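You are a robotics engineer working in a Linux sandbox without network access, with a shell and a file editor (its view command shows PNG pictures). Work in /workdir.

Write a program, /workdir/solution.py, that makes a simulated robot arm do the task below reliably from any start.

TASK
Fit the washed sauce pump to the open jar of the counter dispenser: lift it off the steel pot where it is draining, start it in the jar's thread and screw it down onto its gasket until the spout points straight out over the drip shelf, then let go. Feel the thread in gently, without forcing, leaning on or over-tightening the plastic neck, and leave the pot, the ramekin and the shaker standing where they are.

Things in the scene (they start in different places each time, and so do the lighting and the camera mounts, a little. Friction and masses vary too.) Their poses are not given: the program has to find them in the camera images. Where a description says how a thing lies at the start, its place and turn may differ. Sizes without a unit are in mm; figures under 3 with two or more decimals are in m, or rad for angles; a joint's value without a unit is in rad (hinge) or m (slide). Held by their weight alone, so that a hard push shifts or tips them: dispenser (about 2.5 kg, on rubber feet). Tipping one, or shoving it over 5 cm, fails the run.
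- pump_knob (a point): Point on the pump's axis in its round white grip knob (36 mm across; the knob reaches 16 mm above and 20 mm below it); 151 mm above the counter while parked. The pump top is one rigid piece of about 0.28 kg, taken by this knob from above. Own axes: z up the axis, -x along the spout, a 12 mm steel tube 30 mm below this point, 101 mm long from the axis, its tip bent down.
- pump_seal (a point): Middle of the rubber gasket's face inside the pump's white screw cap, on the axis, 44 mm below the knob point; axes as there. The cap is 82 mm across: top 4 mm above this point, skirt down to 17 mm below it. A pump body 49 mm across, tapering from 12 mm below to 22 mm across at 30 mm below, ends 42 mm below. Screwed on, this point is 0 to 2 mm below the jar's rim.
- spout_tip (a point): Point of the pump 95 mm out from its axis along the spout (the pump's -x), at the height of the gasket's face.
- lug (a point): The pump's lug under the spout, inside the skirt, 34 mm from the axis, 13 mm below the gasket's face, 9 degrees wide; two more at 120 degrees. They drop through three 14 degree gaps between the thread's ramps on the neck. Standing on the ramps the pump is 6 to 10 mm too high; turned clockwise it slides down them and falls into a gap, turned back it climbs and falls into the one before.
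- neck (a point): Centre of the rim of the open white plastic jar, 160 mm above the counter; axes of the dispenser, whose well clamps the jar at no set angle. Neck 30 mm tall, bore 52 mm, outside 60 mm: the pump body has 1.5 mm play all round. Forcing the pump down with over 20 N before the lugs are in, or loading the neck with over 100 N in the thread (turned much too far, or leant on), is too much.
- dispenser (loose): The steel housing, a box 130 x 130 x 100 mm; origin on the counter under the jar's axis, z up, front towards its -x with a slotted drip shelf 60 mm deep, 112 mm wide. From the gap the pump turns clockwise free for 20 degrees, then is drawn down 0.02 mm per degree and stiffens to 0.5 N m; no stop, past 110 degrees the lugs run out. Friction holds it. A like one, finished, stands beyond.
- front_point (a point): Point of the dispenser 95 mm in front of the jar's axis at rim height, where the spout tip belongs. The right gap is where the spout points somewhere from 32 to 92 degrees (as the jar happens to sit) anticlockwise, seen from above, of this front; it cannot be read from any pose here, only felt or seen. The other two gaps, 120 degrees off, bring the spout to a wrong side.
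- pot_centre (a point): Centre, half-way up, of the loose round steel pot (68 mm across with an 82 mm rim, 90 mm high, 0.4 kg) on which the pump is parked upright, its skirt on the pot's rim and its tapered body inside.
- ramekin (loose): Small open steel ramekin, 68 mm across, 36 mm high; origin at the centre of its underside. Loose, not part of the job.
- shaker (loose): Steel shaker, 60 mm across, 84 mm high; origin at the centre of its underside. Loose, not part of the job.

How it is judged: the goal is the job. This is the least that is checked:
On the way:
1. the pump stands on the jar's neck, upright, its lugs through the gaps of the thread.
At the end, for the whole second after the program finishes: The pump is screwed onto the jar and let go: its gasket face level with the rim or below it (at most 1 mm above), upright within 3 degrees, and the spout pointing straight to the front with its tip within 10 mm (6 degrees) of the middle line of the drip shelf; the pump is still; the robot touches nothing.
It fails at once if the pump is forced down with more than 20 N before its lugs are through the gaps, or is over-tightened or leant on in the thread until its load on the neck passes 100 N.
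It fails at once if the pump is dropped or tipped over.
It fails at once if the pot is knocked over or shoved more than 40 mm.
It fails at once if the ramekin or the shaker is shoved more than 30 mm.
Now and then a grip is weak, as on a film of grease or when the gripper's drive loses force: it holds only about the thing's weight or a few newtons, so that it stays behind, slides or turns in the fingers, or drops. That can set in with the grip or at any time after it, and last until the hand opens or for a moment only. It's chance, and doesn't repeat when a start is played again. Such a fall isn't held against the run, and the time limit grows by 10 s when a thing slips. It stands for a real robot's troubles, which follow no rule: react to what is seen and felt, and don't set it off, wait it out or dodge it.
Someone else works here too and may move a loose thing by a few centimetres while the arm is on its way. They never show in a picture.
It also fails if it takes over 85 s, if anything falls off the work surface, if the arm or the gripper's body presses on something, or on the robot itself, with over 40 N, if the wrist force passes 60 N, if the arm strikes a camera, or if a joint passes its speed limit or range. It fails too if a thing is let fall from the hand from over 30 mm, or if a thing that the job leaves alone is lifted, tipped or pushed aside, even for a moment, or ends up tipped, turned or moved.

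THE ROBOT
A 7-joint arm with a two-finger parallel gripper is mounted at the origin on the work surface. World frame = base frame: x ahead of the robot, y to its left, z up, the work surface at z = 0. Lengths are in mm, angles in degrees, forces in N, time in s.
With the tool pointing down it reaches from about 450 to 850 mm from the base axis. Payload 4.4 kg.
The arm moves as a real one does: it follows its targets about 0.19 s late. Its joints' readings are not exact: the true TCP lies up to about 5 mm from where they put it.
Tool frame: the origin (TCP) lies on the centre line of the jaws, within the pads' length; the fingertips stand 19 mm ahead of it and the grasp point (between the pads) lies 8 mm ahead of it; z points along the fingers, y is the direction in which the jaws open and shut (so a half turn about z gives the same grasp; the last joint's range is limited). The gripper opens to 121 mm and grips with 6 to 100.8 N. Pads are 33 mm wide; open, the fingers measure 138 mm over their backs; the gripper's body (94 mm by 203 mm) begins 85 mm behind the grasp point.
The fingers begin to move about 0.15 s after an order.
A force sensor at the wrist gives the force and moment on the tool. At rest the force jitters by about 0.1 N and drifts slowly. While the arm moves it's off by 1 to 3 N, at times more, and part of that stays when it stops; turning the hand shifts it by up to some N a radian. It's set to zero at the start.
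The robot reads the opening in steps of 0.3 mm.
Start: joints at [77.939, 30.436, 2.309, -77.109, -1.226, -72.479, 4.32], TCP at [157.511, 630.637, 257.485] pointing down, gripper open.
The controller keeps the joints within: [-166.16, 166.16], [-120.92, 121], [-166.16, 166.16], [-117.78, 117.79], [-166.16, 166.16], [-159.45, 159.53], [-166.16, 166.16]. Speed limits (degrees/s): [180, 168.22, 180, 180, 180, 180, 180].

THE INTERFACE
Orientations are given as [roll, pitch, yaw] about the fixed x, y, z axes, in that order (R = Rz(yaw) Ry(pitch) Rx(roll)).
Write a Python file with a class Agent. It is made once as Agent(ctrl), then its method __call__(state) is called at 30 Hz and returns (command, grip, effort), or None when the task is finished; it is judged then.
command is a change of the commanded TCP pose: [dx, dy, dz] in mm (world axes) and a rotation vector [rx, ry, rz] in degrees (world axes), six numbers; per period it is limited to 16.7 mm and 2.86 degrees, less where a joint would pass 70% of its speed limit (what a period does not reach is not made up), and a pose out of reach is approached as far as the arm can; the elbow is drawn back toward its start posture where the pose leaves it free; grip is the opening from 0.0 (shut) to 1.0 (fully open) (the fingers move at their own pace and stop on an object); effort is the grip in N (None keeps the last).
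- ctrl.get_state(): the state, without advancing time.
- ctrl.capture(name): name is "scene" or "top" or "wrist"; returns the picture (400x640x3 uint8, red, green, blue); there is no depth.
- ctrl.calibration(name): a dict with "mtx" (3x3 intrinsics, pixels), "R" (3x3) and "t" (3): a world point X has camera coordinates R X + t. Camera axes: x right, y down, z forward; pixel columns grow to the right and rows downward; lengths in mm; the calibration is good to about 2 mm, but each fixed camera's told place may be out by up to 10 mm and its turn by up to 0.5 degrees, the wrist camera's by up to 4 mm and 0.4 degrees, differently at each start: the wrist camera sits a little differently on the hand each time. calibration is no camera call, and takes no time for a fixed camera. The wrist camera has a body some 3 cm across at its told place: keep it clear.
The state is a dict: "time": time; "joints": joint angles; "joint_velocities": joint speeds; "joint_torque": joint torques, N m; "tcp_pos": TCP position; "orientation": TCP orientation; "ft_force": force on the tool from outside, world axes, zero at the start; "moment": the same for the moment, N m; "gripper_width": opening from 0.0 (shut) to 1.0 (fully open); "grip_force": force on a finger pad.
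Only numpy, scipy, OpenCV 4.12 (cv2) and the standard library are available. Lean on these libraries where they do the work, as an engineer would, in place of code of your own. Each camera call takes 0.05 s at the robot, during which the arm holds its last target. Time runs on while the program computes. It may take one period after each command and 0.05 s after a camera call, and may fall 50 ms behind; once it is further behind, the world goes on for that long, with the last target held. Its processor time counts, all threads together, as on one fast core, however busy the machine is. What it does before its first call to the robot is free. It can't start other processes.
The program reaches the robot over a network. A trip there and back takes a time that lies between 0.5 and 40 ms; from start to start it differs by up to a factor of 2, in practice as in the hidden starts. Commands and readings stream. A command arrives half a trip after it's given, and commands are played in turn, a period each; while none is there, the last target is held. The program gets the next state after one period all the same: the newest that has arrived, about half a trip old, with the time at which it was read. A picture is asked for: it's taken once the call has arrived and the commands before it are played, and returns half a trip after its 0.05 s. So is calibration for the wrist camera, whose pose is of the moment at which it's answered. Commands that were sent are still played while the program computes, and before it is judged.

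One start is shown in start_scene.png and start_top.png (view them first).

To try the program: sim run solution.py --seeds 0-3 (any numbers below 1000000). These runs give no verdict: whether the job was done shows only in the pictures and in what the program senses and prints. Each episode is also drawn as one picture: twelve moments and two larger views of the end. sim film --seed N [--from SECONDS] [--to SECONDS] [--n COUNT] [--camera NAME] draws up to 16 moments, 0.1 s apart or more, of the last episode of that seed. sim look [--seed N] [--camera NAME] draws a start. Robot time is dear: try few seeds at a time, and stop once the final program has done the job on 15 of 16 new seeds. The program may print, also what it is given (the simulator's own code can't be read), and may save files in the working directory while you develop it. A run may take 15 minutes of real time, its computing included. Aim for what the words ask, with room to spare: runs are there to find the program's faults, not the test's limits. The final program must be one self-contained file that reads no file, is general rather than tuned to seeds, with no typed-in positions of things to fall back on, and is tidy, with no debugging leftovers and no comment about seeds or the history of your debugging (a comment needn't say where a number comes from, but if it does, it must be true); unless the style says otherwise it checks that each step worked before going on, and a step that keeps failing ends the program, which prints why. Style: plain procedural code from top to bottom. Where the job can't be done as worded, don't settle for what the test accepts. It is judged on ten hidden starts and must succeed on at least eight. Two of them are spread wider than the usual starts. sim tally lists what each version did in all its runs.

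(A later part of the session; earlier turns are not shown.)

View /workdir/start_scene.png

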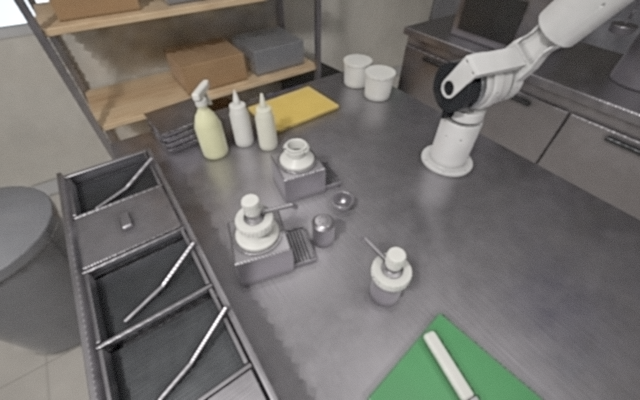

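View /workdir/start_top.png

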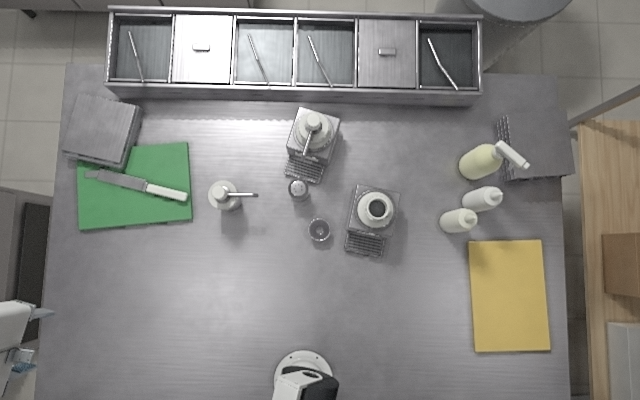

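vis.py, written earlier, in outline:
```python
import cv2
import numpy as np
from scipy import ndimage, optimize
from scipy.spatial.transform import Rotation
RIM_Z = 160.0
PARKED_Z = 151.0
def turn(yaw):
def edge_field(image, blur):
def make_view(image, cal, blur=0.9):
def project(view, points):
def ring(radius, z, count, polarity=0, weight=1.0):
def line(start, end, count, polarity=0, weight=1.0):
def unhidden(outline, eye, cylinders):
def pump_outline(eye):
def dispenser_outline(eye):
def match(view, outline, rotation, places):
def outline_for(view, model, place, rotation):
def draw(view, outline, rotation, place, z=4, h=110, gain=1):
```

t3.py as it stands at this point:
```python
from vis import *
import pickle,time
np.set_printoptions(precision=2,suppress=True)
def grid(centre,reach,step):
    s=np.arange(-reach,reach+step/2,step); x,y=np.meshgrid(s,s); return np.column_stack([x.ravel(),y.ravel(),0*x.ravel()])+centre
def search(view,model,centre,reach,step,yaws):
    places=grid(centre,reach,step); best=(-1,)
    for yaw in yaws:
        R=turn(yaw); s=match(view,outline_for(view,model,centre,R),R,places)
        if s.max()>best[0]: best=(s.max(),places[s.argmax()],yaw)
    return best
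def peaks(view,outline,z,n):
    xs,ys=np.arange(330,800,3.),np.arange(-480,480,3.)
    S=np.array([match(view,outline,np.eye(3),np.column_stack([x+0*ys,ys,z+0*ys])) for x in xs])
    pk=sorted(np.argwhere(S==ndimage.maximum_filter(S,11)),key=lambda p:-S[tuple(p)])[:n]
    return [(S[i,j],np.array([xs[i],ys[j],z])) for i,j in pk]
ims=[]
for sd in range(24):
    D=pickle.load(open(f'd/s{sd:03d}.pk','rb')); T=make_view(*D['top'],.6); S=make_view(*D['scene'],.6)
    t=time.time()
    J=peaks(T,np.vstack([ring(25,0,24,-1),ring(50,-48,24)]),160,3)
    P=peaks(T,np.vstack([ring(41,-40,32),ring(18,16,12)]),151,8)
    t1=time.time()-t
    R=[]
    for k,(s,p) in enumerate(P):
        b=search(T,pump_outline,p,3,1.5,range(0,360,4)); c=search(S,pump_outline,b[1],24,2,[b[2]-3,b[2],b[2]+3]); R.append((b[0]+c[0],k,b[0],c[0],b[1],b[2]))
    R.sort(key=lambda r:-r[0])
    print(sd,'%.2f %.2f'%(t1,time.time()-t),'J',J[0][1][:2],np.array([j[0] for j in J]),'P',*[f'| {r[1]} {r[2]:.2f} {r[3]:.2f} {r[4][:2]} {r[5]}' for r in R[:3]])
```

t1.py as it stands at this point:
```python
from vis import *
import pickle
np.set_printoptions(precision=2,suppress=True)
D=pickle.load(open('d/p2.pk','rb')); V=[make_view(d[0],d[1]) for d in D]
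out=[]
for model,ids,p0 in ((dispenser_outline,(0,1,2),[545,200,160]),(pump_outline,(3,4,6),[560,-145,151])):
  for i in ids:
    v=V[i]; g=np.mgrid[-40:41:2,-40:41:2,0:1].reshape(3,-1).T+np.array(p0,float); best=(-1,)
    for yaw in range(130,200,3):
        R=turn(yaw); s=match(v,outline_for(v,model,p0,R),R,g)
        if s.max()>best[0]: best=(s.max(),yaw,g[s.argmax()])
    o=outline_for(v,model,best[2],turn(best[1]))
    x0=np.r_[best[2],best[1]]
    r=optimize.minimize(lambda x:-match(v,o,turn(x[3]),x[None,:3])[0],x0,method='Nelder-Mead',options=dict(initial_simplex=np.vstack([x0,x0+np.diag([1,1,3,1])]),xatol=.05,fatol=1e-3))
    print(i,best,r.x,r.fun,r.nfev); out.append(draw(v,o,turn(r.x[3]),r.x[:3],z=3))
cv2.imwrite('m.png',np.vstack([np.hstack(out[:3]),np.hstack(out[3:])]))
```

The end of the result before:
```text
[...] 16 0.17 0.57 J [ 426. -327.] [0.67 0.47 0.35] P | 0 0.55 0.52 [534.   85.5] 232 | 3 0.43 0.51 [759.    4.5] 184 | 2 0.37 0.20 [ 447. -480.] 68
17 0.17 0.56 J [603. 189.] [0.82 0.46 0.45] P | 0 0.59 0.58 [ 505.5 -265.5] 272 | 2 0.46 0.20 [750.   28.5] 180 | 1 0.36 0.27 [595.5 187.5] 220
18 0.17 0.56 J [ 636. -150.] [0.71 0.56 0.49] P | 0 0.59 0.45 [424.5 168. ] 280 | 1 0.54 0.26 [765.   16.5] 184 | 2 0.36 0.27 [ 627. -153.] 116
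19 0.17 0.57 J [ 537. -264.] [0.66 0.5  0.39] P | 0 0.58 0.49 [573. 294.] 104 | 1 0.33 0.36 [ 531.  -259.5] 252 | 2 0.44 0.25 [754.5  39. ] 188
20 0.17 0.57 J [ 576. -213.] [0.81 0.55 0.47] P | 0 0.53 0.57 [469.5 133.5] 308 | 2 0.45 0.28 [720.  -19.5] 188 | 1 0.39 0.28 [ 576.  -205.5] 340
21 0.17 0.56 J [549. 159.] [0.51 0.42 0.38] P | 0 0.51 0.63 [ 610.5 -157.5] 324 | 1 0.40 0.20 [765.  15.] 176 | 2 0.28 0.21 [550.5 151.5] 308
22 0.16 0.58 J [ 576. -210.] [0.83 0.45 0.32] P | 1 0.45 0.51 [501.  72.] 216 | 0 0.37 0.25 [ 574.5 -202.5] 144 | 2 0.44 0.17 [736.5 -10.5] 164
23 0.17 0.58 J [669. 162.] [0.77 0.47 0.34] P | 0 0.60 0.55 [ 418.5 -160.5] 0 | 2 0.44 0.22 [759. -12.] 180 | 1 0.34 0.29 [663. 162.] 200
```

```bash
cd /workdir; cat > t4.py <<'E'
from vis import *
import pickle,time
np.set_printoptions(precision=2,suppress=True)
Rt=Rotation.from_euler('xyz',[-179.995,0.079,75.981],degrees=True).as_matrix(); p=np.array([157.364, 630.313, 256.772])
def pad_outline(a=15.5,w=60.5,zt=17,b=15.5):
    parts=[]
    for s in (-1,1):
        parts+=[line([-a+2,s*w,zt],[a-2,s*w,zt],16,s),line([-a,s*w,zt-14],[-a,s*w,zt-2],8,s),line([b,s*(w+2.5),zt-2],[b,s*(w+2.5),zt-30],12,s)]
    return np.vstack(parts)
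VS=[]
for sd in range(24):
    im,k=pickle.load(open(f'd/s{sd:03d}.pk','rb'))['wrist']
    v=make_view(im,k); f=cv2.GaussianBlur(im.astype(np.float32),(0,0),.7)
    blue=(f[...,2]-f[...,0])/(f[...,2]+f[...,0]+20)*400
    v['blue']=blue; v['field']=edge_field(np.clip(blue,None,np.median(blue)+40),.7); v['R']=v['R']@Rt; v['eye']=Rt.T@(v['eye']-p); VS.append(v)
ims=[]
for sg in (1,-1):
  for sd,v in enumerate(VS):
    o=pad_outline(); o[:,6]*=sg; g=np.mgrid[-6:6.1:.75,-6:6.1:.75,-6:6.1:1.5].reshape(3,-1).T
    s=match(v,o,np.eye(3),g); x0=np.r_[g[s.argmax()],0]
    r=optimize.minimize(lambda x:-match(v,o,turn(x[3]),x[None,:3])[0],x0,method='Nelder-Mead',options=dict(initial_simplex=np.vstack([x0,x0+np.diag([.5,.5,1,.3])]),xatol=.02,fatol=1e-3))
    print(sg,sd,r.x,round(r.fun,2))
    if sg==1 and sd in (0,1,2,12,19,5):
        vv=dict(v,image=np.dstack([np.clip(v['blue']*2+60,0,255).astype(np.uint8)]*3)); ims.append(draw(vv,o,turn(r.x[3]),r.x[:3],z=3,h=160)[300:660])
cv2.imwrite('m.png',np.vstack([np.hstack(ims[i:i+2]) for i in (0,2,4)]))
E
python3 t4.py
```

View /workdir/m.png

```text
1 0 [ 0.28 -6.48  0.5   0.21] -0.07
1 1 [ 1.73  3.14  5.32 -2.31] -0.07
1 2 [ 0.95 -7.29 -8.87  3.26] -0.07
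1 3 [ 4.21 -6.55 -7.45  2.14] -0.09
1 4 [ 2.19 -7.54 -0.04  1.46] -0.06
1 5 [ 4.98 -6.84 -2.13  1.94] -0.06
1 6 [ 1.49 -5.99  2.64  1.24] -0.05
1 7 [ 1.44 -7.04 -1.66  2.61] -0.06
1 8 [ 0.66 -6.46 -5.23 -1.  ] -0.04
1 9 [ 1.95 -4.71 -6.34  0.6 ] -0.05
1 10 [ 3.13  7.31  3.29 -6.12] -0.08
1 11 [-0.14 -5.8  -0.7   1.28] -0.07
1 12 [ 4.54 -8.75 -5.72  0.86] -0.05
1 13 [ 3.62 -6.54 -7.51  0.5 ] -0.06
1 14 [ 1.85 -5.7  -9.25  0.91] -0.07
1 15 [-1.    3.73 -5.06  0.13] -0.05
1 16 [  2.54  -7.14 -13.     1.68] -0.07
1 17 [ 4.46 -6.17 -6.13  0.16] -0.05
1 18 [-0.21 -6.16 -3.22  0.72] -0.09
1 19 [ 3.66  6.63 -4.29 -6.22] -0.06
1 20 [ 2.   -6.78  2.6   0.82] -0.07
1 21 [  4.52  -5.25 -10.04   0.36] -0.09
1 22 [ 0.89 -6.15  2.02  0.18] -0.06
1 23 [-0.16 -7.93 -6.82  2.35] -0.06
-1 0 [-1.58  1.16 -1.03 -0.36] -0.68
-1 1 [-0.85 -2.29 -1.18  0.04] -0.66
-1 2 [-1.8   1.53  1.35  0.47] -0.67
-1 3 [ 1.15  0.82 -1.06  0.03] -0.65
-1 4 [ 1.4   0.41  2.43 -0.11] -0.68
-1 5 [3.86 1.47 2.32 0.07] -0.68
-1 6 [ 0.58  1.37 -3.62  0.01] -0.7
-1 7 [ 0.27 -0.32 -1.   -0.07] -0.69
-1 8 [-0.1  -0.53 -1.19  0.22] -0.71
-1 9 [ 1.21  2.18 -1.    0.  ] -0.61
-1 10 [-1.28 -2.42  1.82 -0.46] -0.7
-1 11 [-2.37  2.17  1.18  0.26] -0.69
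-1 12 [ 2.32  0.05 -2.68  0.16] -0.68
-1 13 [ 1.29  2.95 -1.8   0.21] -0.66
-1 14 [-0.6   1.42 -0.65  0.22] -0.63
-1 15 [ 1.09 -3.17 -3.09  0.06] -0.66
-1 16 [-1.25  0.08 -2.39  0.14] -0.63
-1 17 [ 3.21  0.11 -2.81  0.23] -0.66
-1 18 [-1.36  0.9  -3.14  0.32] -0.72
-1 19 [ 0.33 -1.41 -0.04  0.34] -0.68
-1 20 [ 0.73  0.55 -2.21  0.12] -0.69
-1 21 [ 2.32  1.11 -1.4   0.22] -0.67
-1 22 [-0.24  1.28  1.71  0.01] -0.71
-1 23 [-0.22  1.22 -2.99  0.53] -0.68
```

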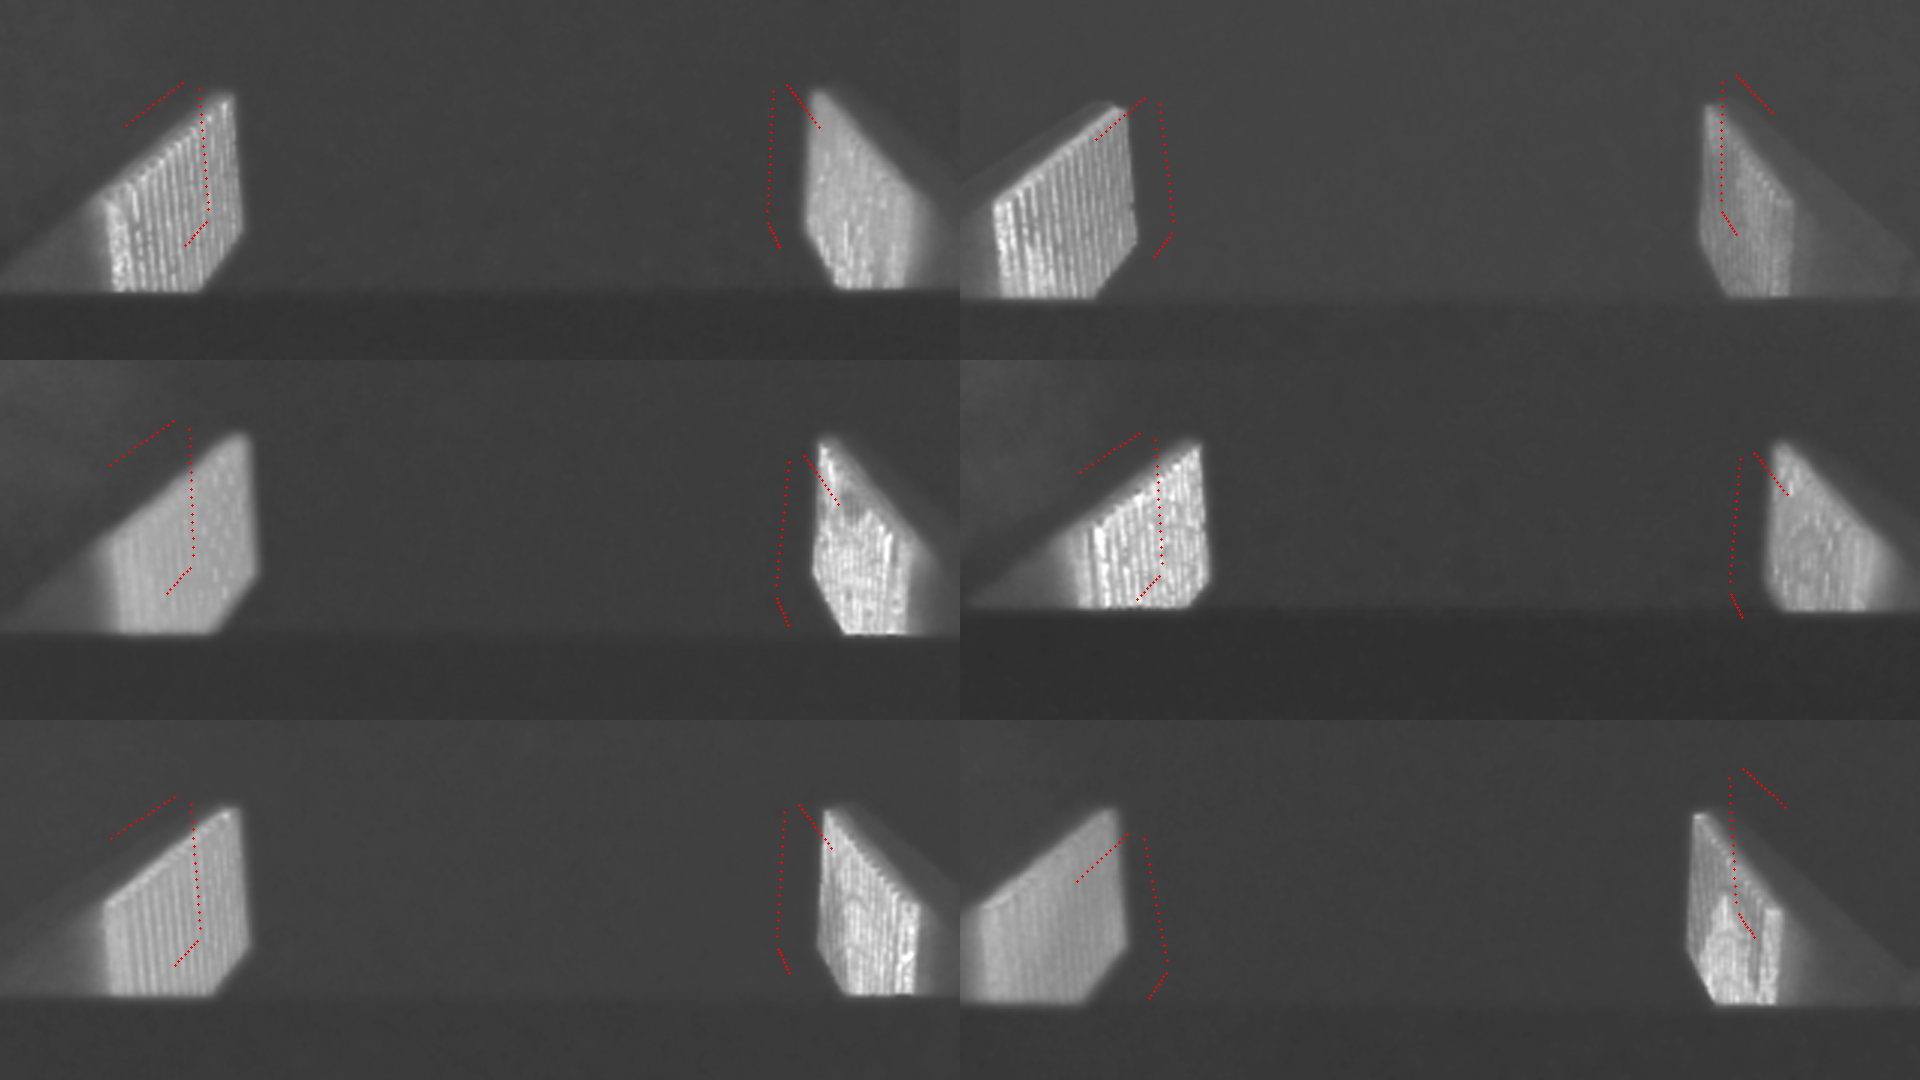

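```bash
cd /workdir; cat > head.py <<'E'
"""Lift the sauce pump off its pot and screw it onto the open jar of the dispenser.

Things are found by matching their 3-D outlines to the edges in the pictures: roughly with the
fixed cameras, finely with the wrist camera. The thread is found by feel. Every step is a generator
that yields one command per period; job() at the bottom runs them in order.
Lengths are in mm, angles in degrees, forces in N, moments in N m.
"""
from collections import deque, namedtuple
from types import SimpleNamespace

import cv2
import numpy as np
from scipy import ndimage, optimize
from scipy.spatial.transform import Rotation

cv2.setNumThreads(1)

PERIOD = 1 / 30
UP = np.array([0.0, 0.0, 1.0])

RIM_Z = 160.0           # jar's rim above the counter
PARKED_Z = 151.0        # knob point above the counter while on the pot
KNOB_OVER_SEAL = 44.0
KNOB_WIDTH = 36.0
START_TURN = 101.0      # spout from the front when set down: just before the earliest gap

FULL_OPENING = 121.0
WORK_OPENING = 76.0
GRIP_FORCE = 70.0
KNOB_DEPTH = 2.0        # knob point ahead of the TCP when held
CAMERA_AHEAD = 75.0     # wrist camera along the tool's x
INNER_REACH = 450.0
CARRY_Z = 315.0         # the hanging pump clears the finished dispenser

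Pose = namedtuple("Pose", "place rotation score")


class Trouble(Exception):
    """A step did not work."""


# ---------------------------------------------------------------- geometry

def wrap(angle):
    return (angle + 180) % 360 - 180


def turn(yaw):
    return Rotation.from_euler("z", yaw, degrees=True).as_matrix()


def heading(vector):
    return np.degrees(np.arctan2(vector[1], vector[0]))


def yaw_of(pose):
    return heading(pose.rotation[:, 0])


def tilt_of(rotation):
    return np.degrees(np.arccos(min(1.0, abs(rotation[2, 2]))))


def hand_down(yaw):
    return Rotation.from_euler("xyz", [180, 0, yaw], degrees=True).as_matrix()


# ---------------------------------------------------------------- outlines
# An outline has one row per edge point: position (3), tangent (3) and polarity
# (+1 or -1 where it is known which side is the brighter, else 0).

def ring(radius, z, count, polarity=0):
    angle = np.linspace(0, 2 * np.pi, count, endpoint=False)
    c, s, one = np.cos(angle), np.sin(angle), np.ones(count)
    return np.column_stack([radius * c, radius * s, z * one, -s, c, 0 * one, polarity * one])


def line(start, end, count, polarity=0):
    along = np.subtract(end, start) / np.linalg.norm(np.subtract(end, start))
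    return np.column_stack([np.linspace(start, end, count), np.tile([*along, polarity], (count, 1))])


def unhidden(outline, eye, cylinders):
    """Drop the points that lie behind upright cylinders (radius, bottom, top) on the axis."""
    points = outline[:, :3]
    ray = eye - points
    nearest = -np.sum(points[:, :2] * ray[:, :2], 1) / (np.sum(ray[:, :2] ** 2, 1) + 1e-9)
    keep = np.ones(len(points), bool)
    for radius, bottom, top in cylinders:
        ends = np.sort([(bottom - points[:, 2]) / ray[:, 2], (top - points[:, 2]) / ray[:, 2]], 0)
        at = points[:, :2] + ray[:, :2] * np.clip(nearest, np.maximum(ends[0], 0), ends[1])[:, None]
        keep &= (ends[1] <= 0) | (np.linalg.norm(at, axis=1) > radius - 0.05)
    return outline[keep]


def pump_outline(eye):
    """The pump seen from eye; origin at the knob point, x along the spout."""
    parts = [ring(41, -40, 64), ring(17.7, 16, 32), ring(41, -61, 24), ring(17.7, -20, 12), ring(24.5, -37, 20)]
    across = np.cross([1, 0, 0], eye - [60, 0, -30])
    across *= 6 / np.linalg.norm(across)
    parts += [line(side + [26, 0, -30], side + [90, 0, -30], 20) for side in (across, -across)]
    if np.hypot(*eye[:2]) > 0.5 * eye[2]:
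        across = np.cross(UP, eye) / np.hypot(*eye[:2])
        for side in (across, -across):
            parts += [line(18 * side - 18 * UP, 18 * side + 14 * UP, 6),
                      line(41 * side - 59 * UP, 41 * side - 42 * UP, 4)]
    return unhidden(np.vstack(parts), eye, [(17.7, -20, 16), (41, -61, -40)])


def dispenser_outline(eye):
    """The open dispenser seen from eye; origin at the centre of the rim, x to the front."""
    neck = [ring(26, 0, 56, -1), ring(29.8, 0, 40, 1)]
    floor = ring(25.7, -29, 32, -1)
    through_rim = floor[:, :3] + (eye - floor[:, :3]) * 29 / (eye[2] + 29)
    neck.append(floor[np.hypot(through_rim[:, 0], through_rim[:, 1]) < 25])
    body = [ring(50.5, -51, 40)]
    corners = np.array([[64, 64, -62], [-64, 64, -62], [-64, -64, -62], [64, -64, -62]])
    for a, b in zip(corners, np.roll(corners, -1, 0)):
        body.append(line(0.92 * a + 0.08 * b, 0.08 * a + 0.92 * b, 20))
    body += [line([x, -48, -144], [x, 48, -144], 8) for x in (95, 105, 115, 125)]
    body += [line([95, y, -144], [122, y, -144], 6) for y in (-56, 56)]
    return np.vstack(neck + [unhidden(np.vstack(body), eye, [(36, -25, -5), (50.5, -60, -51)])])


def pads_outline(_eye):
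    """The edges of the open finger pads, in tool axes."""
    parts = []
    for side in (-1, 1):
        y, back = side * FULL_OPENING / 2, side * (FULL_OPENING / 2 + 2.5)
        parts += [line([-13.2, y, 16.3], [13.8, y, 16.3], 16, -side),
                  line([-15.2, y, 2.3], [-15.2, y, 14.3], 8, -side),
                  line([15.8, back, 14.3], [15.8, back, -13.7], 12, -side)]
    return np.vstack(parts)


# ---------------------------------------------------------------- matching

def edge_field(picture, blur):
    """Per pixel the edge direction without (2) and with (2) polarity, scaled by a saturating strength."""
    smooth = cv2.GaussianBlur(picture.astype(np.float32), (0, 0), blur)
    gx = cv2.Sobel(smooth, cv2.CV_32F, 1, 0, scale=1 / 8)
    gy = cv2.Sobel(smooth, cv2.CV_32F, 0, 1, scale=1 / 8)
    size = np.hypot(gx, gy) + 1e-6
    soft = 1 / (size + 4)
    return np.dstack([(gx * gx - gy * gy) * soft / size, 2 * gx * gy * soft / size, gx * soft, gy * soft])


def make_view(image, mtx, rotation, eye, blur):
    field = edge_field(cv2.cvtColor(image, cv2.COLOR_RGB2GRAY), blur)
    return SimpleNamespace(image=image, field=field, mtx=mtx, rotation=rotation, eye=eye)


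def project(view, points):
    pixels = (points - view.eye) @ (view.mtx @ view.rotation).T
    return pixels[..., :2] / pixels[..., 2:]


def match(view, outline, rotation, places):
    """How well the outline agrees with the picture's edges (at most 1) at each of the places."""
    points = outline[:, :3] @ rotation.T
    middle = points + places.mean(0)
    along = project(view, middle + outline[:, 3:6] @ rotation.T) - project(view, middle)
    along /= np.linalg.norm(along, axis=1, keepdims=True)
    nx, ny, polarity = along[:, 1], -along[:, 0], outline[:, 6]
    plain = polarity == 0
    wanted = np.column_stack([plain * (nx * nx - ny * ny), plain * 2 * nx * ny, polarity * nx, polarity * ny])
    pixels = project(view, points + places[:, None]).astype(np.float32)
    seen = cv2.remap(view.field, pixels, None, cv2.INTER_LINEAR)
    return seen.reshape(len(places), -1) @ wanted.ravel().astype(np.float32) / len(outline)


def outline_in(view, model, place, rotation):
    return model(rotation.T @ (view.eye - place))


def grid(centre, reach, step, heights=(0,)):
    offsets = np.arange(-reach, reach + step / 2, step)
    return centre + np.stack(np.meshgrid(offsets, offsets, heights), -1).reshape(-1, 3)


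def search(view, model, places, rotations):
    """The best of all combinations of the places and rotations."""
    best = None
    for rotation in rotations:
        scores = match(view, outline_in(view, model, places.mean(0), rotation), rotation, places)
        if best is None or scores.max() > best.score:
            best = Pose(places[scores.argmax()], rotation, scores.max())
    return best


def refine(views, model, pose, may_tilt=False):
    """Fit the pose to one or more views."""
    outlines = [outline_in(view, model, pose.place, pose.rotation) for view in views]

    def moved(x):
        spin = [x[4], x[5], x[3]] if may_tilt else [0, 0, x[3]]
        return pose.place + x[:3], pose.rotation @ Rotation.from_rotvec(spin, degrees=True).as_matrix()

    def cost(x):
        place, rotation = moved(x)
        return -np.mean([match(v, o, rotation, place[None]) for v, o in zip(views, outlines)])

    steps = np.diag([0.8, 0.8, 2.5, 1.0, 1.5, 1.5] if may_tilt else [0.8, 0.8, 2.5, 1.0])
    start = np.zeros(len(steps))
    fit = optimize.minimize(cost, start, method="Nelder-Mead", options=dict(
        initial_simplex=np.vstack([start, steps]), xatol=0.04, fatol=1e-3, maxfev=400))
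    return Pose(*moved(fit.x), -fit.fun)


def spins(rotation, reach, step):
    return [rotation @ turn(yaw) for yaw in np.arange(-reach, reach + step / 2, step)]


def round_parts(model):
    """The model reduced to its circles about the axis, which look the same at any yaw."""
    def outline(eye):
        rows = model(eye)
        return rows[(np.abs(np.sum(rows[:, :2] * rows[:, 3:5], 1)) < 1e-6) & (rows[:, 5] == 0)]
    return outline


def locate(view, model, guess, reach, yaw_reach, heights=(0,)):
    """Find an upright thing within reach of the guess."""
    def sparse(eye):
        return round_parts(model)(eye)[::2]

    centre = search(view, sparse, grid(guess.place, reach, 1.5, heights), [guess.rotation]).place
    pose = search(view, model, grid(centre, 1, 1), spins(guess.rotation, yaw_reach, 2.5))
    return refine([view], model, pose)


# ---------------------------------------------------------------- cameras

def fixed_view(arm, name):
    told = arm.ctrl.calibration(name)
    return make_view(arm.ctrl.capture(name), told["mtx"], told["R"], -told["R"].T @ told["t"], 0.6)


def survey(top, scene, model, z):
    """Likely poses of a thing at height z anywhere in the work area, best first."""
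    xs, ys = np.arange(300, 800, 3.0), np.arange(-480, 480, 3.0)
    circles = round_parts(model)(np.array([0, 0, 1000.0]))[::3]
    scores = np.array([match(top, circles, np.eye(3), np.column_stack([x + 0 * ys, ys, z + 0 * ys])) for x in xs])
    peaks = np.argwhere(scores == ndimage.maximum_filter(scores, 15))
    found = []
    for i, j in sorted(peaks, key=lambda peak: -scores[tuple(peak)])[:7]:
        above = search(top, model, grid(np.array([xs[i], ys[j], z]), 3, 1.5), spins(np.eye(3), 180, 5))
        aside = search(scene, model, grid(above.place, 24, 2), spins(above.rotation, 2, 4))
        found.append(above._replace(score=(above.score + aside.score) / 2))
    return sorted(found, key=lambda pose: -pose.score)


def calibrate_wrist(arm):
    """Set the wrist camera's pose in tool axes, corrected by where it sees the open pads."""
    image, told = arm.ctrl.capture("wrist"), arm.ctrl.calibration("wrist")
    place, rotation = tool_pose(arm.ctrl.get_state())
    eye = rotation.T @ (-told["R"].T @ told["t"] - place)
    view = make_view(image, told["mtx"], told["R"] @ rotation, eye, 0.7)
    red, _, blue = cv2.split(cv2.GaussianBlur(image.astype(np.float32), (0, 0), 0.7))
    blueness = 400 * (blue - red) / (blue + red + 20)
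    view.field = edge_field(np.minimum(blueness, np.median(blueness) + 40), 0.7)
    pads = search(view, pads_outline, grid(np.zeros(3), 6, 0.75, np.arange(-6, 7, 1.5)), [np.eye(3)])
    pads = refine([view], pads_outline, pads)
    if pads.score < 0.4:
        print("finger pads not seen: keeping the told pose of the wrist camera")
        pads = Pose(np.zeros(3), np.eye(3), 0)
    arm.camera = SimpleNamespace(mtx=view.mtx, rotation=view.rotation @ pads.rotation,
                                 eye=pads.rotation.T @ (eye - pads.place))


def wrist_view(arm):
    """A wrist picture in world axes, with the tool's pose at that moment."""
    image = arm.ctrl.capture("wrist")
    place, rotation = tool_pose(arm.ctrl.get_state())
    camera = arm.camera
    view = make_view(image, camera.mtx, camera.rotation @ rotation.T, place + rotation @ camera.eye, 0.9)
    view.tool_place, view.tool_rotation = place, rotation
    return view


# ---------------------------------------------------------------- moving

def tool_pose(state):
    return np.array(state["tcp_pos"]), Rotation.from_euler("xyz", state["orientation"], degrees=True).as_matrix()


def step(arm, place, rotation):
    """Command this TCP pose for one period."""
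    spin = Rotation.from_matrix(rotation @ arm.rotation.T).as_rotvec(degrees=True)
    command = np.concatenate([place - arm.place, spin])
    arm.place, arm.rotation = np.array(place), rotation
    yield command, arm.opening / FULL_OPENING, arm.effort


def wait(arm, seconds):
    for _ in range(round(seconds / PERIOD)):
        yield from step(arm, arm.place, arm.rotation)


def polar(place, rotation):
    """A TCP pose as radius, bearing, height, roll off straight down, pitch, and yaw off the bearing."""
    roll, pitch, yaw = Rotation.from_matrix(rotation).as_euler("xyz", degrees=True)
    bearing = heading(place)
    return np.array([np.hypot(*place[:2]), bearing, place[2], wrap(roll - 180), pitch, wrap(yaw - bearing)])


def move(arm, place, rotation, speed=330.0, ramp=0.5, watch=None):
    """Move smoothly on an arc about the base, which keeps the arm in reach and the last joint in range."""
    start, change = polar(arm.place, arm.rotation), polar(place, rotation) - polar(arm.place, arm.rotation)
    arc = np.radians(change[1]) * (start[0] + max(change[0], 0))
    spin = np.linalg.norm([change[3], change[4], change[1] + change[5]])
    seconds = max(np.linalg.norm([change[0], arc, change[2]]) / speed, spin / 78, abs(change[5]) / 105)
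    pace = np.convolve(np.ones(int(seconds / PERIOD) + 1), np.hanning(round(ramp / PERIOD) + 2)[1:-1])
    for share in np.cumsum(pace) / pace.sum():
        radius, bearing, z, roll, pitch, yaw = start + share * change
        yield from step(arm, turn(bearing) @ [radius, 0, z],
                        Rotation.from_euler("xyz", [180 + roll, pitch, bearing + yaw], degrees=True).as_matrix())
        if watch:
            watch()


def settle(arm):
    """Wait until the arm has caught up; make up for what the controller left out of a move."""
    yield from wait(arm, 0.5)
    place, rotation = tool_pose(arm.state)
    if np.linalg.norm(place - arm.place) > 3 or Rotation.from_matrix(rotation @ arm.rotation.T).magnitude() > 0.015:
        yield from wait(arm, 0.3)
        target = arm.place, arm.rotation
        arm.place, arm.rotation = tool_pose(arm.state)
        yield from move(arm, *target)
        yield from wait(arm, 0.5)


def felt(arm, periods=3):
    """Force and moment on the tool, averaged over the last periods."""
    return np.mean(list(arm.wrenches)[-periods:], 0)


def within_reach(place):
    radius = np.hypot(*place[:2])
    return np.append(place[:2] * max(1, INNER_REACH / radius), place[2])


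def hand_yaw(pump, jar, end_turn):
    """The hand's yaw for a grasp that keeps the spout in sight and the last joint well in range."""
    def cost(offset):
        at_jar = wrap(yaw_of(jar) + offset - heading(jar.place))
        twist = max(abs(wrap(yaw_of(pump) + offset - heading(pump.place))), abs(at_jar), abs(at_jar + end_turn))
        return 5 * max(twist - 135, 0) + max(abs(offset) - 85, 0) + 0.1 * abs(offset)

    return yaw_of(pump) + min(range(-125, 126, 5), key=cost)

E
cat > tail1.py <<'E'
def job(arm):
    np.set_printoptions(precision=2,suppress=True)
    calibrate_wrist(arm)
    top, scene = fixed_view(arm, "top"), fixed_view(arm, "scene")
    jar = survey(top, scene, dispenser_outline, RIM_Z)[0]
    pump = survey(top, scene, pump_outline, PARKED_Z)[0]
    P=lambda n,p: print(round(arm.state['time'],2),n,p.place,round(yaw_of(p),1),round(tilt_of(p.rotation),1),round(p.score,2))
    P('jar',jar);P('pump',pump)
    R=hand_down(hand_yaw(pump,jar,START_TURN)); arm.opening=WORK_OPENING
    yield from move(arm, within_reach(pump.place-R[:,0]*60+110*UP), R); yield from settle(arm)
    v1=wrist_view(arm); pump=locate(v1,pump_outline,pump,60,180); P('p1',pump)
    yield from move(arm, pump.place+55*UP, R); yield from settle(arm)
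    v2=wrist_view(arm); pump=locate(v2,pump_outline,pump,15,10); P('p2',pump)
    pump=refine([v1,v2],pump_outline,pump); P('p12',pump)
    yield from move(arm, pump.place+KNOB_DEPTH*UP, R,speed=100); yield from settle(arm)
    v=wrist_view(arm); P('p3',locate(v,pump_outline,pump,6,5)); print(v.tool_place)
    arm.opening=0
    yield from wait(arm,1.2)
    def inhand():
        v=wrist_view(arm); g=Pose(v.tool_place-2*UP,v.tool_rotation@hr,0)
        p=locate(v,pump_outline,g,4,5); q=refine([v],pump_outline,p,True); P('in',p);P('in tilt',q); print('   tool frame',v.tool_rotation.T@(p.place-v.tool_place),v.tool_rotation.T@(q.place-v.tool_place),felt(arm),arm.state['gripper_width']*121,arm.state['grip_force'])
        return v,v.tool_rotation.T@(p.place-v.tool_place),v.tool_rotation.T@p.rotation
    hr=R.T@pump.rotation
    inhand()
    yield from move(arm, arm.place+15*UP, R,speed=60); yield from settle(arm); inhand()
    yield from move(arm, np.append(arm.place[:2],CARRY_Z), R,speed=200)
    R=turn(yaw_of(jar)+START_TURN)@hr.T
    yield from move(arm, within_reach(np.append(jar.place[:2],CARRY_Z)-R[:,0]*85), R,speed=250)
    yield from move(arm, np.append(arm.place[:2],285), R); yield from settle(arm)
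    v,off,hr=inhand(); jar=locate(v,dispenser_outline,jar,50,20); P('jar',jar)
    yaw=yaw_of(jar)+START_TURN; hr=hand_down(0).T@turn(heading((hand_down(0)@hr)[:,0]))
    def tool(k,yaw):
        R=turn(yaw)@hr.T; return k-R@off,R
    k=jar.place+(KNOB_OVER_SEAL+60)*UP
    yield from move(arm,*tool(k,yaw)); k[2]-=40
    yield from move(arm,*tool(k,yaw),speed=60); yield from settle(arm); yield from wait(arm,.3)
    zero=felt(arm,8); arm.zero=zero; z0=jar.place[2]+44; arm.z0=z0; arm.front=yaw_of(jar)-heading((hand_down(0)@hr)[:,0]); arm.t0=arm.state['time']
    def feel(push,vmax,rate):
        nonlocal yaw
        w=felt(arm,2)-zero
        k[:2]+=np.clip(.4*np.sign(w[:2])*np.maximum(abs(w[:2])-1,0),-3,3)*PERIOD
        k[2]+=np.clip(.5*(w[2]-push),-vmax,4)*PERIOD
        yaw-=rate*PERIOD
        yield from step(arm,*tool(k,yaw))
        return w
    for i in range(400):
        w=yield from feel(4,2,0)
        if w[2]>3: break
    print('touch',arm.state['time'],k[2]-z0)
    for i in range(30): w=yield from feel(4,2,0)
    for i in range(400):
        w=yield from feel(4,2,8)
        if w[5]>.2 or yaw<yaw_of(jar)+25: break
    print('wall',arm.state['time'],k[2]-z0,yaw-yaw_of(jar))
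    for i in range(10): w=yield from feel(4,2,-4)
    for i in range(150): w=yield from feel(4,2,0)
    print('down',arm.state['time'],k[2]-z0,yaw-yaw_of(jar)); wrist_view(arm)
    if k[2]-z0<3:
      while yaw>yaw_of(jar):
        w=yield from feel(3,2,15)
        if abs(w[5])>1: break
    yield from wait(arm,.6); inhand()
    arm.opening=WORK_OPENING; yield from wait(arm,.8); inhand()
    yield from move(arm,arm.place+55*UP,arm.rotation); yield from settle(arm)
    P('end',locate(wrist_view(arm),pump_outline,Pose(k,turn(yaw),0),10,30))

class Agent:
    def __init__(self, ctrl):
        state = ctrl.get_state()
        place, rotation = tool_pose(state)
        self.arm = SimpleNamespace(ctrl=ctrl, state=state, place=place, rotation=rotation, camera=None,
                                   opening=FULL_OPENING, effort=GRIP_FORCE, wrenches=deque(maxlen=30))
        self.commands = job(self.arm)

    def __call__(self, state):
        self.arm.state = state
        self.arm.wrenches.append(np.concatenate([state["ft_force"], state["moment"]]))
        return next(self.commands, None)
E
cat > dbg.py <<'E'

import pickle, time as _t
_A=Agent; _wv=wrist_view; _VIEWS=[]
def wrist_view(arm):
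    v=_wv(arm); _VIEWS.append({k:x for k,x in vars(v).items() if k!='field'}|{'t':arm.state['time']}); return v
class Agent(_A):
    def __init__(s,c):
        s.L=[]; s.f=f'd/log_{_t.time():.4f}.pk'; print(s.f); super().__init__(c)
    def dump(s):
        pickle.dump((s.L,_VIEWS),open(s.f,'wb'))
    def __call__(s,st):
        r=super().__call__(st); a=s.arm
        s.L.append(np.r_[st['time'],st['tcp_pos'],st['orientation'],st['ft_force'],st['moment'],st['gripper_width']*121,st['grip_force'],a.place,heading(a.rotation[:,0]),st['joints']].astype(np.float32))
        if r is None: s.dump()
        elif len(s.L)%15==0: np.save(s.f+'.npy',np.array(s.L))
        return r
E
cat > go.sh <<'E'
# go.sh program seeds
cat $1 dbg.py > run_dbg.py; sim run run_dbg.py --seeds $2 > o.txt; cat o.txt
python3 - <<'P'
import re,os
for s,f in re.findall(r'seed (\d+): .*?(d/log_\S+)',open('o.txt').read(),re.S):
    if os.path.exists(f): os.rename(f,f'd/L{s}.pk')
    elif os.path.exists(f'd/L{s}.pk'): os.remove(f'd/L{s}.pk')
    if os.path.exists(f+'.npy'): os.rename(f+'.npy',f'd/L{s}.npy')
P
E
python3 -c "import matplotlib; print(matplotlib.__version__)"; cat head.py tail1.py > v1.py; bash go.sh v1.py 0-1
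```

```text
seed 0: ran (37.47 s, 1.08 s of it while the program computed)
  peaks (forces smoothed over 0.04 s; joint_speed as a share of its limit): {'wrist_N': 7.95, 'joint_speed': 0.2}
  printed:
    d/log_1799217720.1811.pk
    0.0 jar [547.5 214.5 160. ] 160.0 0.0 0.6
    0.0 pump [ 568.5 -157.5  151. ] 150.0 0.0 0.53
    5.12 p1 [ 565.35 -164.14  150.11] 151.9 0.0 0.65
    6.56 p2 [ 565.76 -163.39  149.31] 152.0 0.0 0.53
    6.56 p12 [ 565.37 -164.07  151.21] 151.9 0.0 0.59
    8.14 p3 [ 565.01 -163.45  151.44] 152.1 0.0 0.42
    [ 565.54 -163.76  153.94]
    9.42 in [ 565.77 -163.47  150.79] 152.1 0.1 0.38
    9.42 in tilt [ 566.01 -163.2   149.5 ] 152.0 1.0 0.39
       tool frame [-0.35 -0.1   3.1 ] [-0.71 -0.18  4.39] [-0.59 -1.51 -0.54 -0.1  -0.01 -0.02] 35.27501651254954 53.885135671589524
    10.72 in [ 566.49 -163.21  165.23] 152.1 0.1 0.39
    10.72 in tilt [ 566.74 -163.03  164.43] 152.1 1.1 0.42
       tool frame [-0.79 -0.09  3.95] [-1.07 -0.22  4.76] [-0.5  -2.17 -3.04 -0.13  0.02 -0.02] 35.27501651254954 53.88554229866713
    15.38 in [463.55 230.76 282.18] -99.2 0.1 0.41
    15.38 in tilt [463.37 230.8  281.96] -99.1 0.4 0.42
       tool frame [-0.43  0.13  3.47] [-0.61  0.13  3.69] [ 0.47 -1.28 -3.07 -0.06 -0.03 -0.01] 35.27501651254954 53.88508960604668
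    15.38 jar [541.3  209.   155.77] 162.2 0.0 0.63
    touch 24.4167 8.993958380698444
    wall 27.95 6.36731215663886 80.73333333333309
    down 33.2833 4.025312304996675 82.06666666666635
    33.97 in [540.12 209.98 201.18] -112.4 0.1 0.4
    33.97 in tilt [540.25 210.05 201.38] -112.2 0.4 0.4
       tool frame [-1.99 -0.36  6.81] [-1.9  -0.49  6.6 ] [ 0.49 -1.34  0.41 -0.09 -0.05 -0.02] 34.95433454425363 69.99845311045647
    34.84 in [540.13 209.24 203.73] -112.1 0.1 0.45
    34.84 in tilt [540.   209.12 203.64] -112.2 0.5 0.46
       tool frame [-1.65  0.32  4.26] [-1.72  0.49  4.34] [ 1.15 -1.31  0.35 -0.08 -0.05 -0.01] 76.00162648612947 0.0
    36.08 end [540.24 209.23 204.43] -111.8 0.0 0.53
seed 1: ran (46.08 s, 1.16 s of it while the program computed)
  peaks (forces smoothed over 0.04 s; joint_speed as a share of its limit): {'wrist_N': 6.77, 'joint_speed': 0.21}
  printed:
    d/log_1799217720.1811.pk
    0.0 jar [ 540.  -103.5  160. ] -165.0 0.0 0.47
    0.0 pump [423.  274.5 151. ] -10.0 0.0 0.42
    3.78 p1 [433.09 260.51 147.07] -14.1 0.0 0.52
    5.24 p2 [431.12 260.61 146.66] -8.7 0.0 0.4
    5.24 p12 [432.35 260.54 149.35] -8.2 0.0 0.43
    6.84 p3 [432.3 261.  149.2] -5.5 0.0 0.37
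    [432.42 260.91 151.81]
    8.14 in [432.45 261.24 150.08] -14.5 0.1 0.31
    8.14 in tilt [432.72 261.48 151.38] -13.8 1.6 0.32
       tool frame [ 0.02 -0.42  1.96] [ 0.33 -0.6   0.66] [-0.01 -0.02 -1.1  -0.1  -0.14  0.01] 34.95433454425363 69.99748192727566
    9.47 in [432.64 261.78 165.7 ] -14.7 0.1 0.3
    9.47 in tilt [432.86 261.68 166.46] -13.7 1.5 0.31
       tool frame [ 0.05 -0.77  1.45] [ 0.24 -0.63  0.7 ] [-0.55  0.09 -3.67 -0.02  0.01 -0.  ] 34.95433454425363 69.99717302620411
    13.62 in [480.37 -41.64 281.62] -69.7 0.1 0.38
    13.62 in tilt [480.51 -41.21 279.76] -69.8 0.7 0.4
       tool frame [-0.85 -0.05  4.15] [-1.06 -0.45  6.01] [-0.62  0.82 -3.01 -0.03 -0.   -0.01] 34.95433454425363 69.99767526984215
    13.62 jar [ 549.09 -120.73  160.37] -162.4 0.0 0.65
    touch 26.25 2.4580932024158244
    wall 32.3833 0.2621158717035996 59.93333333333348
    down 37.7167 -3.6135416283719906 61.26666666666688
    42.52 in [ 547.92 -119.85  202.52] -162.6 0.1 0.31
    42.52 in tilt [ 549.01 -119.68  199.98] -163.5 0.9 0.34
       tool frame [-0.08  0.09  2.53] [-1.02 -0.51  5.06] [-1.94  0.97  0.12 -0.21  0.37  0.19] 34.95433454425363 69.99746650457382
    43.42 in [ 547.87 -119.75  202.25] -162.5 0.1 0.38
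    43.42 in tilt [ 547.64 -119.74  202.27] -162.5 0.7 0.38
       tool frame [0.06 0.26 2.8 ] [0.23 0.41 2.77] [-0.74  1.56  0.1  -0.05  0.03 -0.04] 76.00162648612947 0.0
    44.67 end [ 548.5  -119.65  200.37] -162.4 0.0 0.46
seed 0 drawn, picture: /workdir/pics/film_29_0.png
seed 1 drawn, picture: /workdir/pics/film_29_1.png
2 run
Traceback (most recent call last):
  File "<string>", line 1, in <module>
    import matplotlib; print(matplotlib.__version__)
    ^^^^^^^^^^^^^^^^^
ModuleNotFoundError: No module named 'matplotlib'
```

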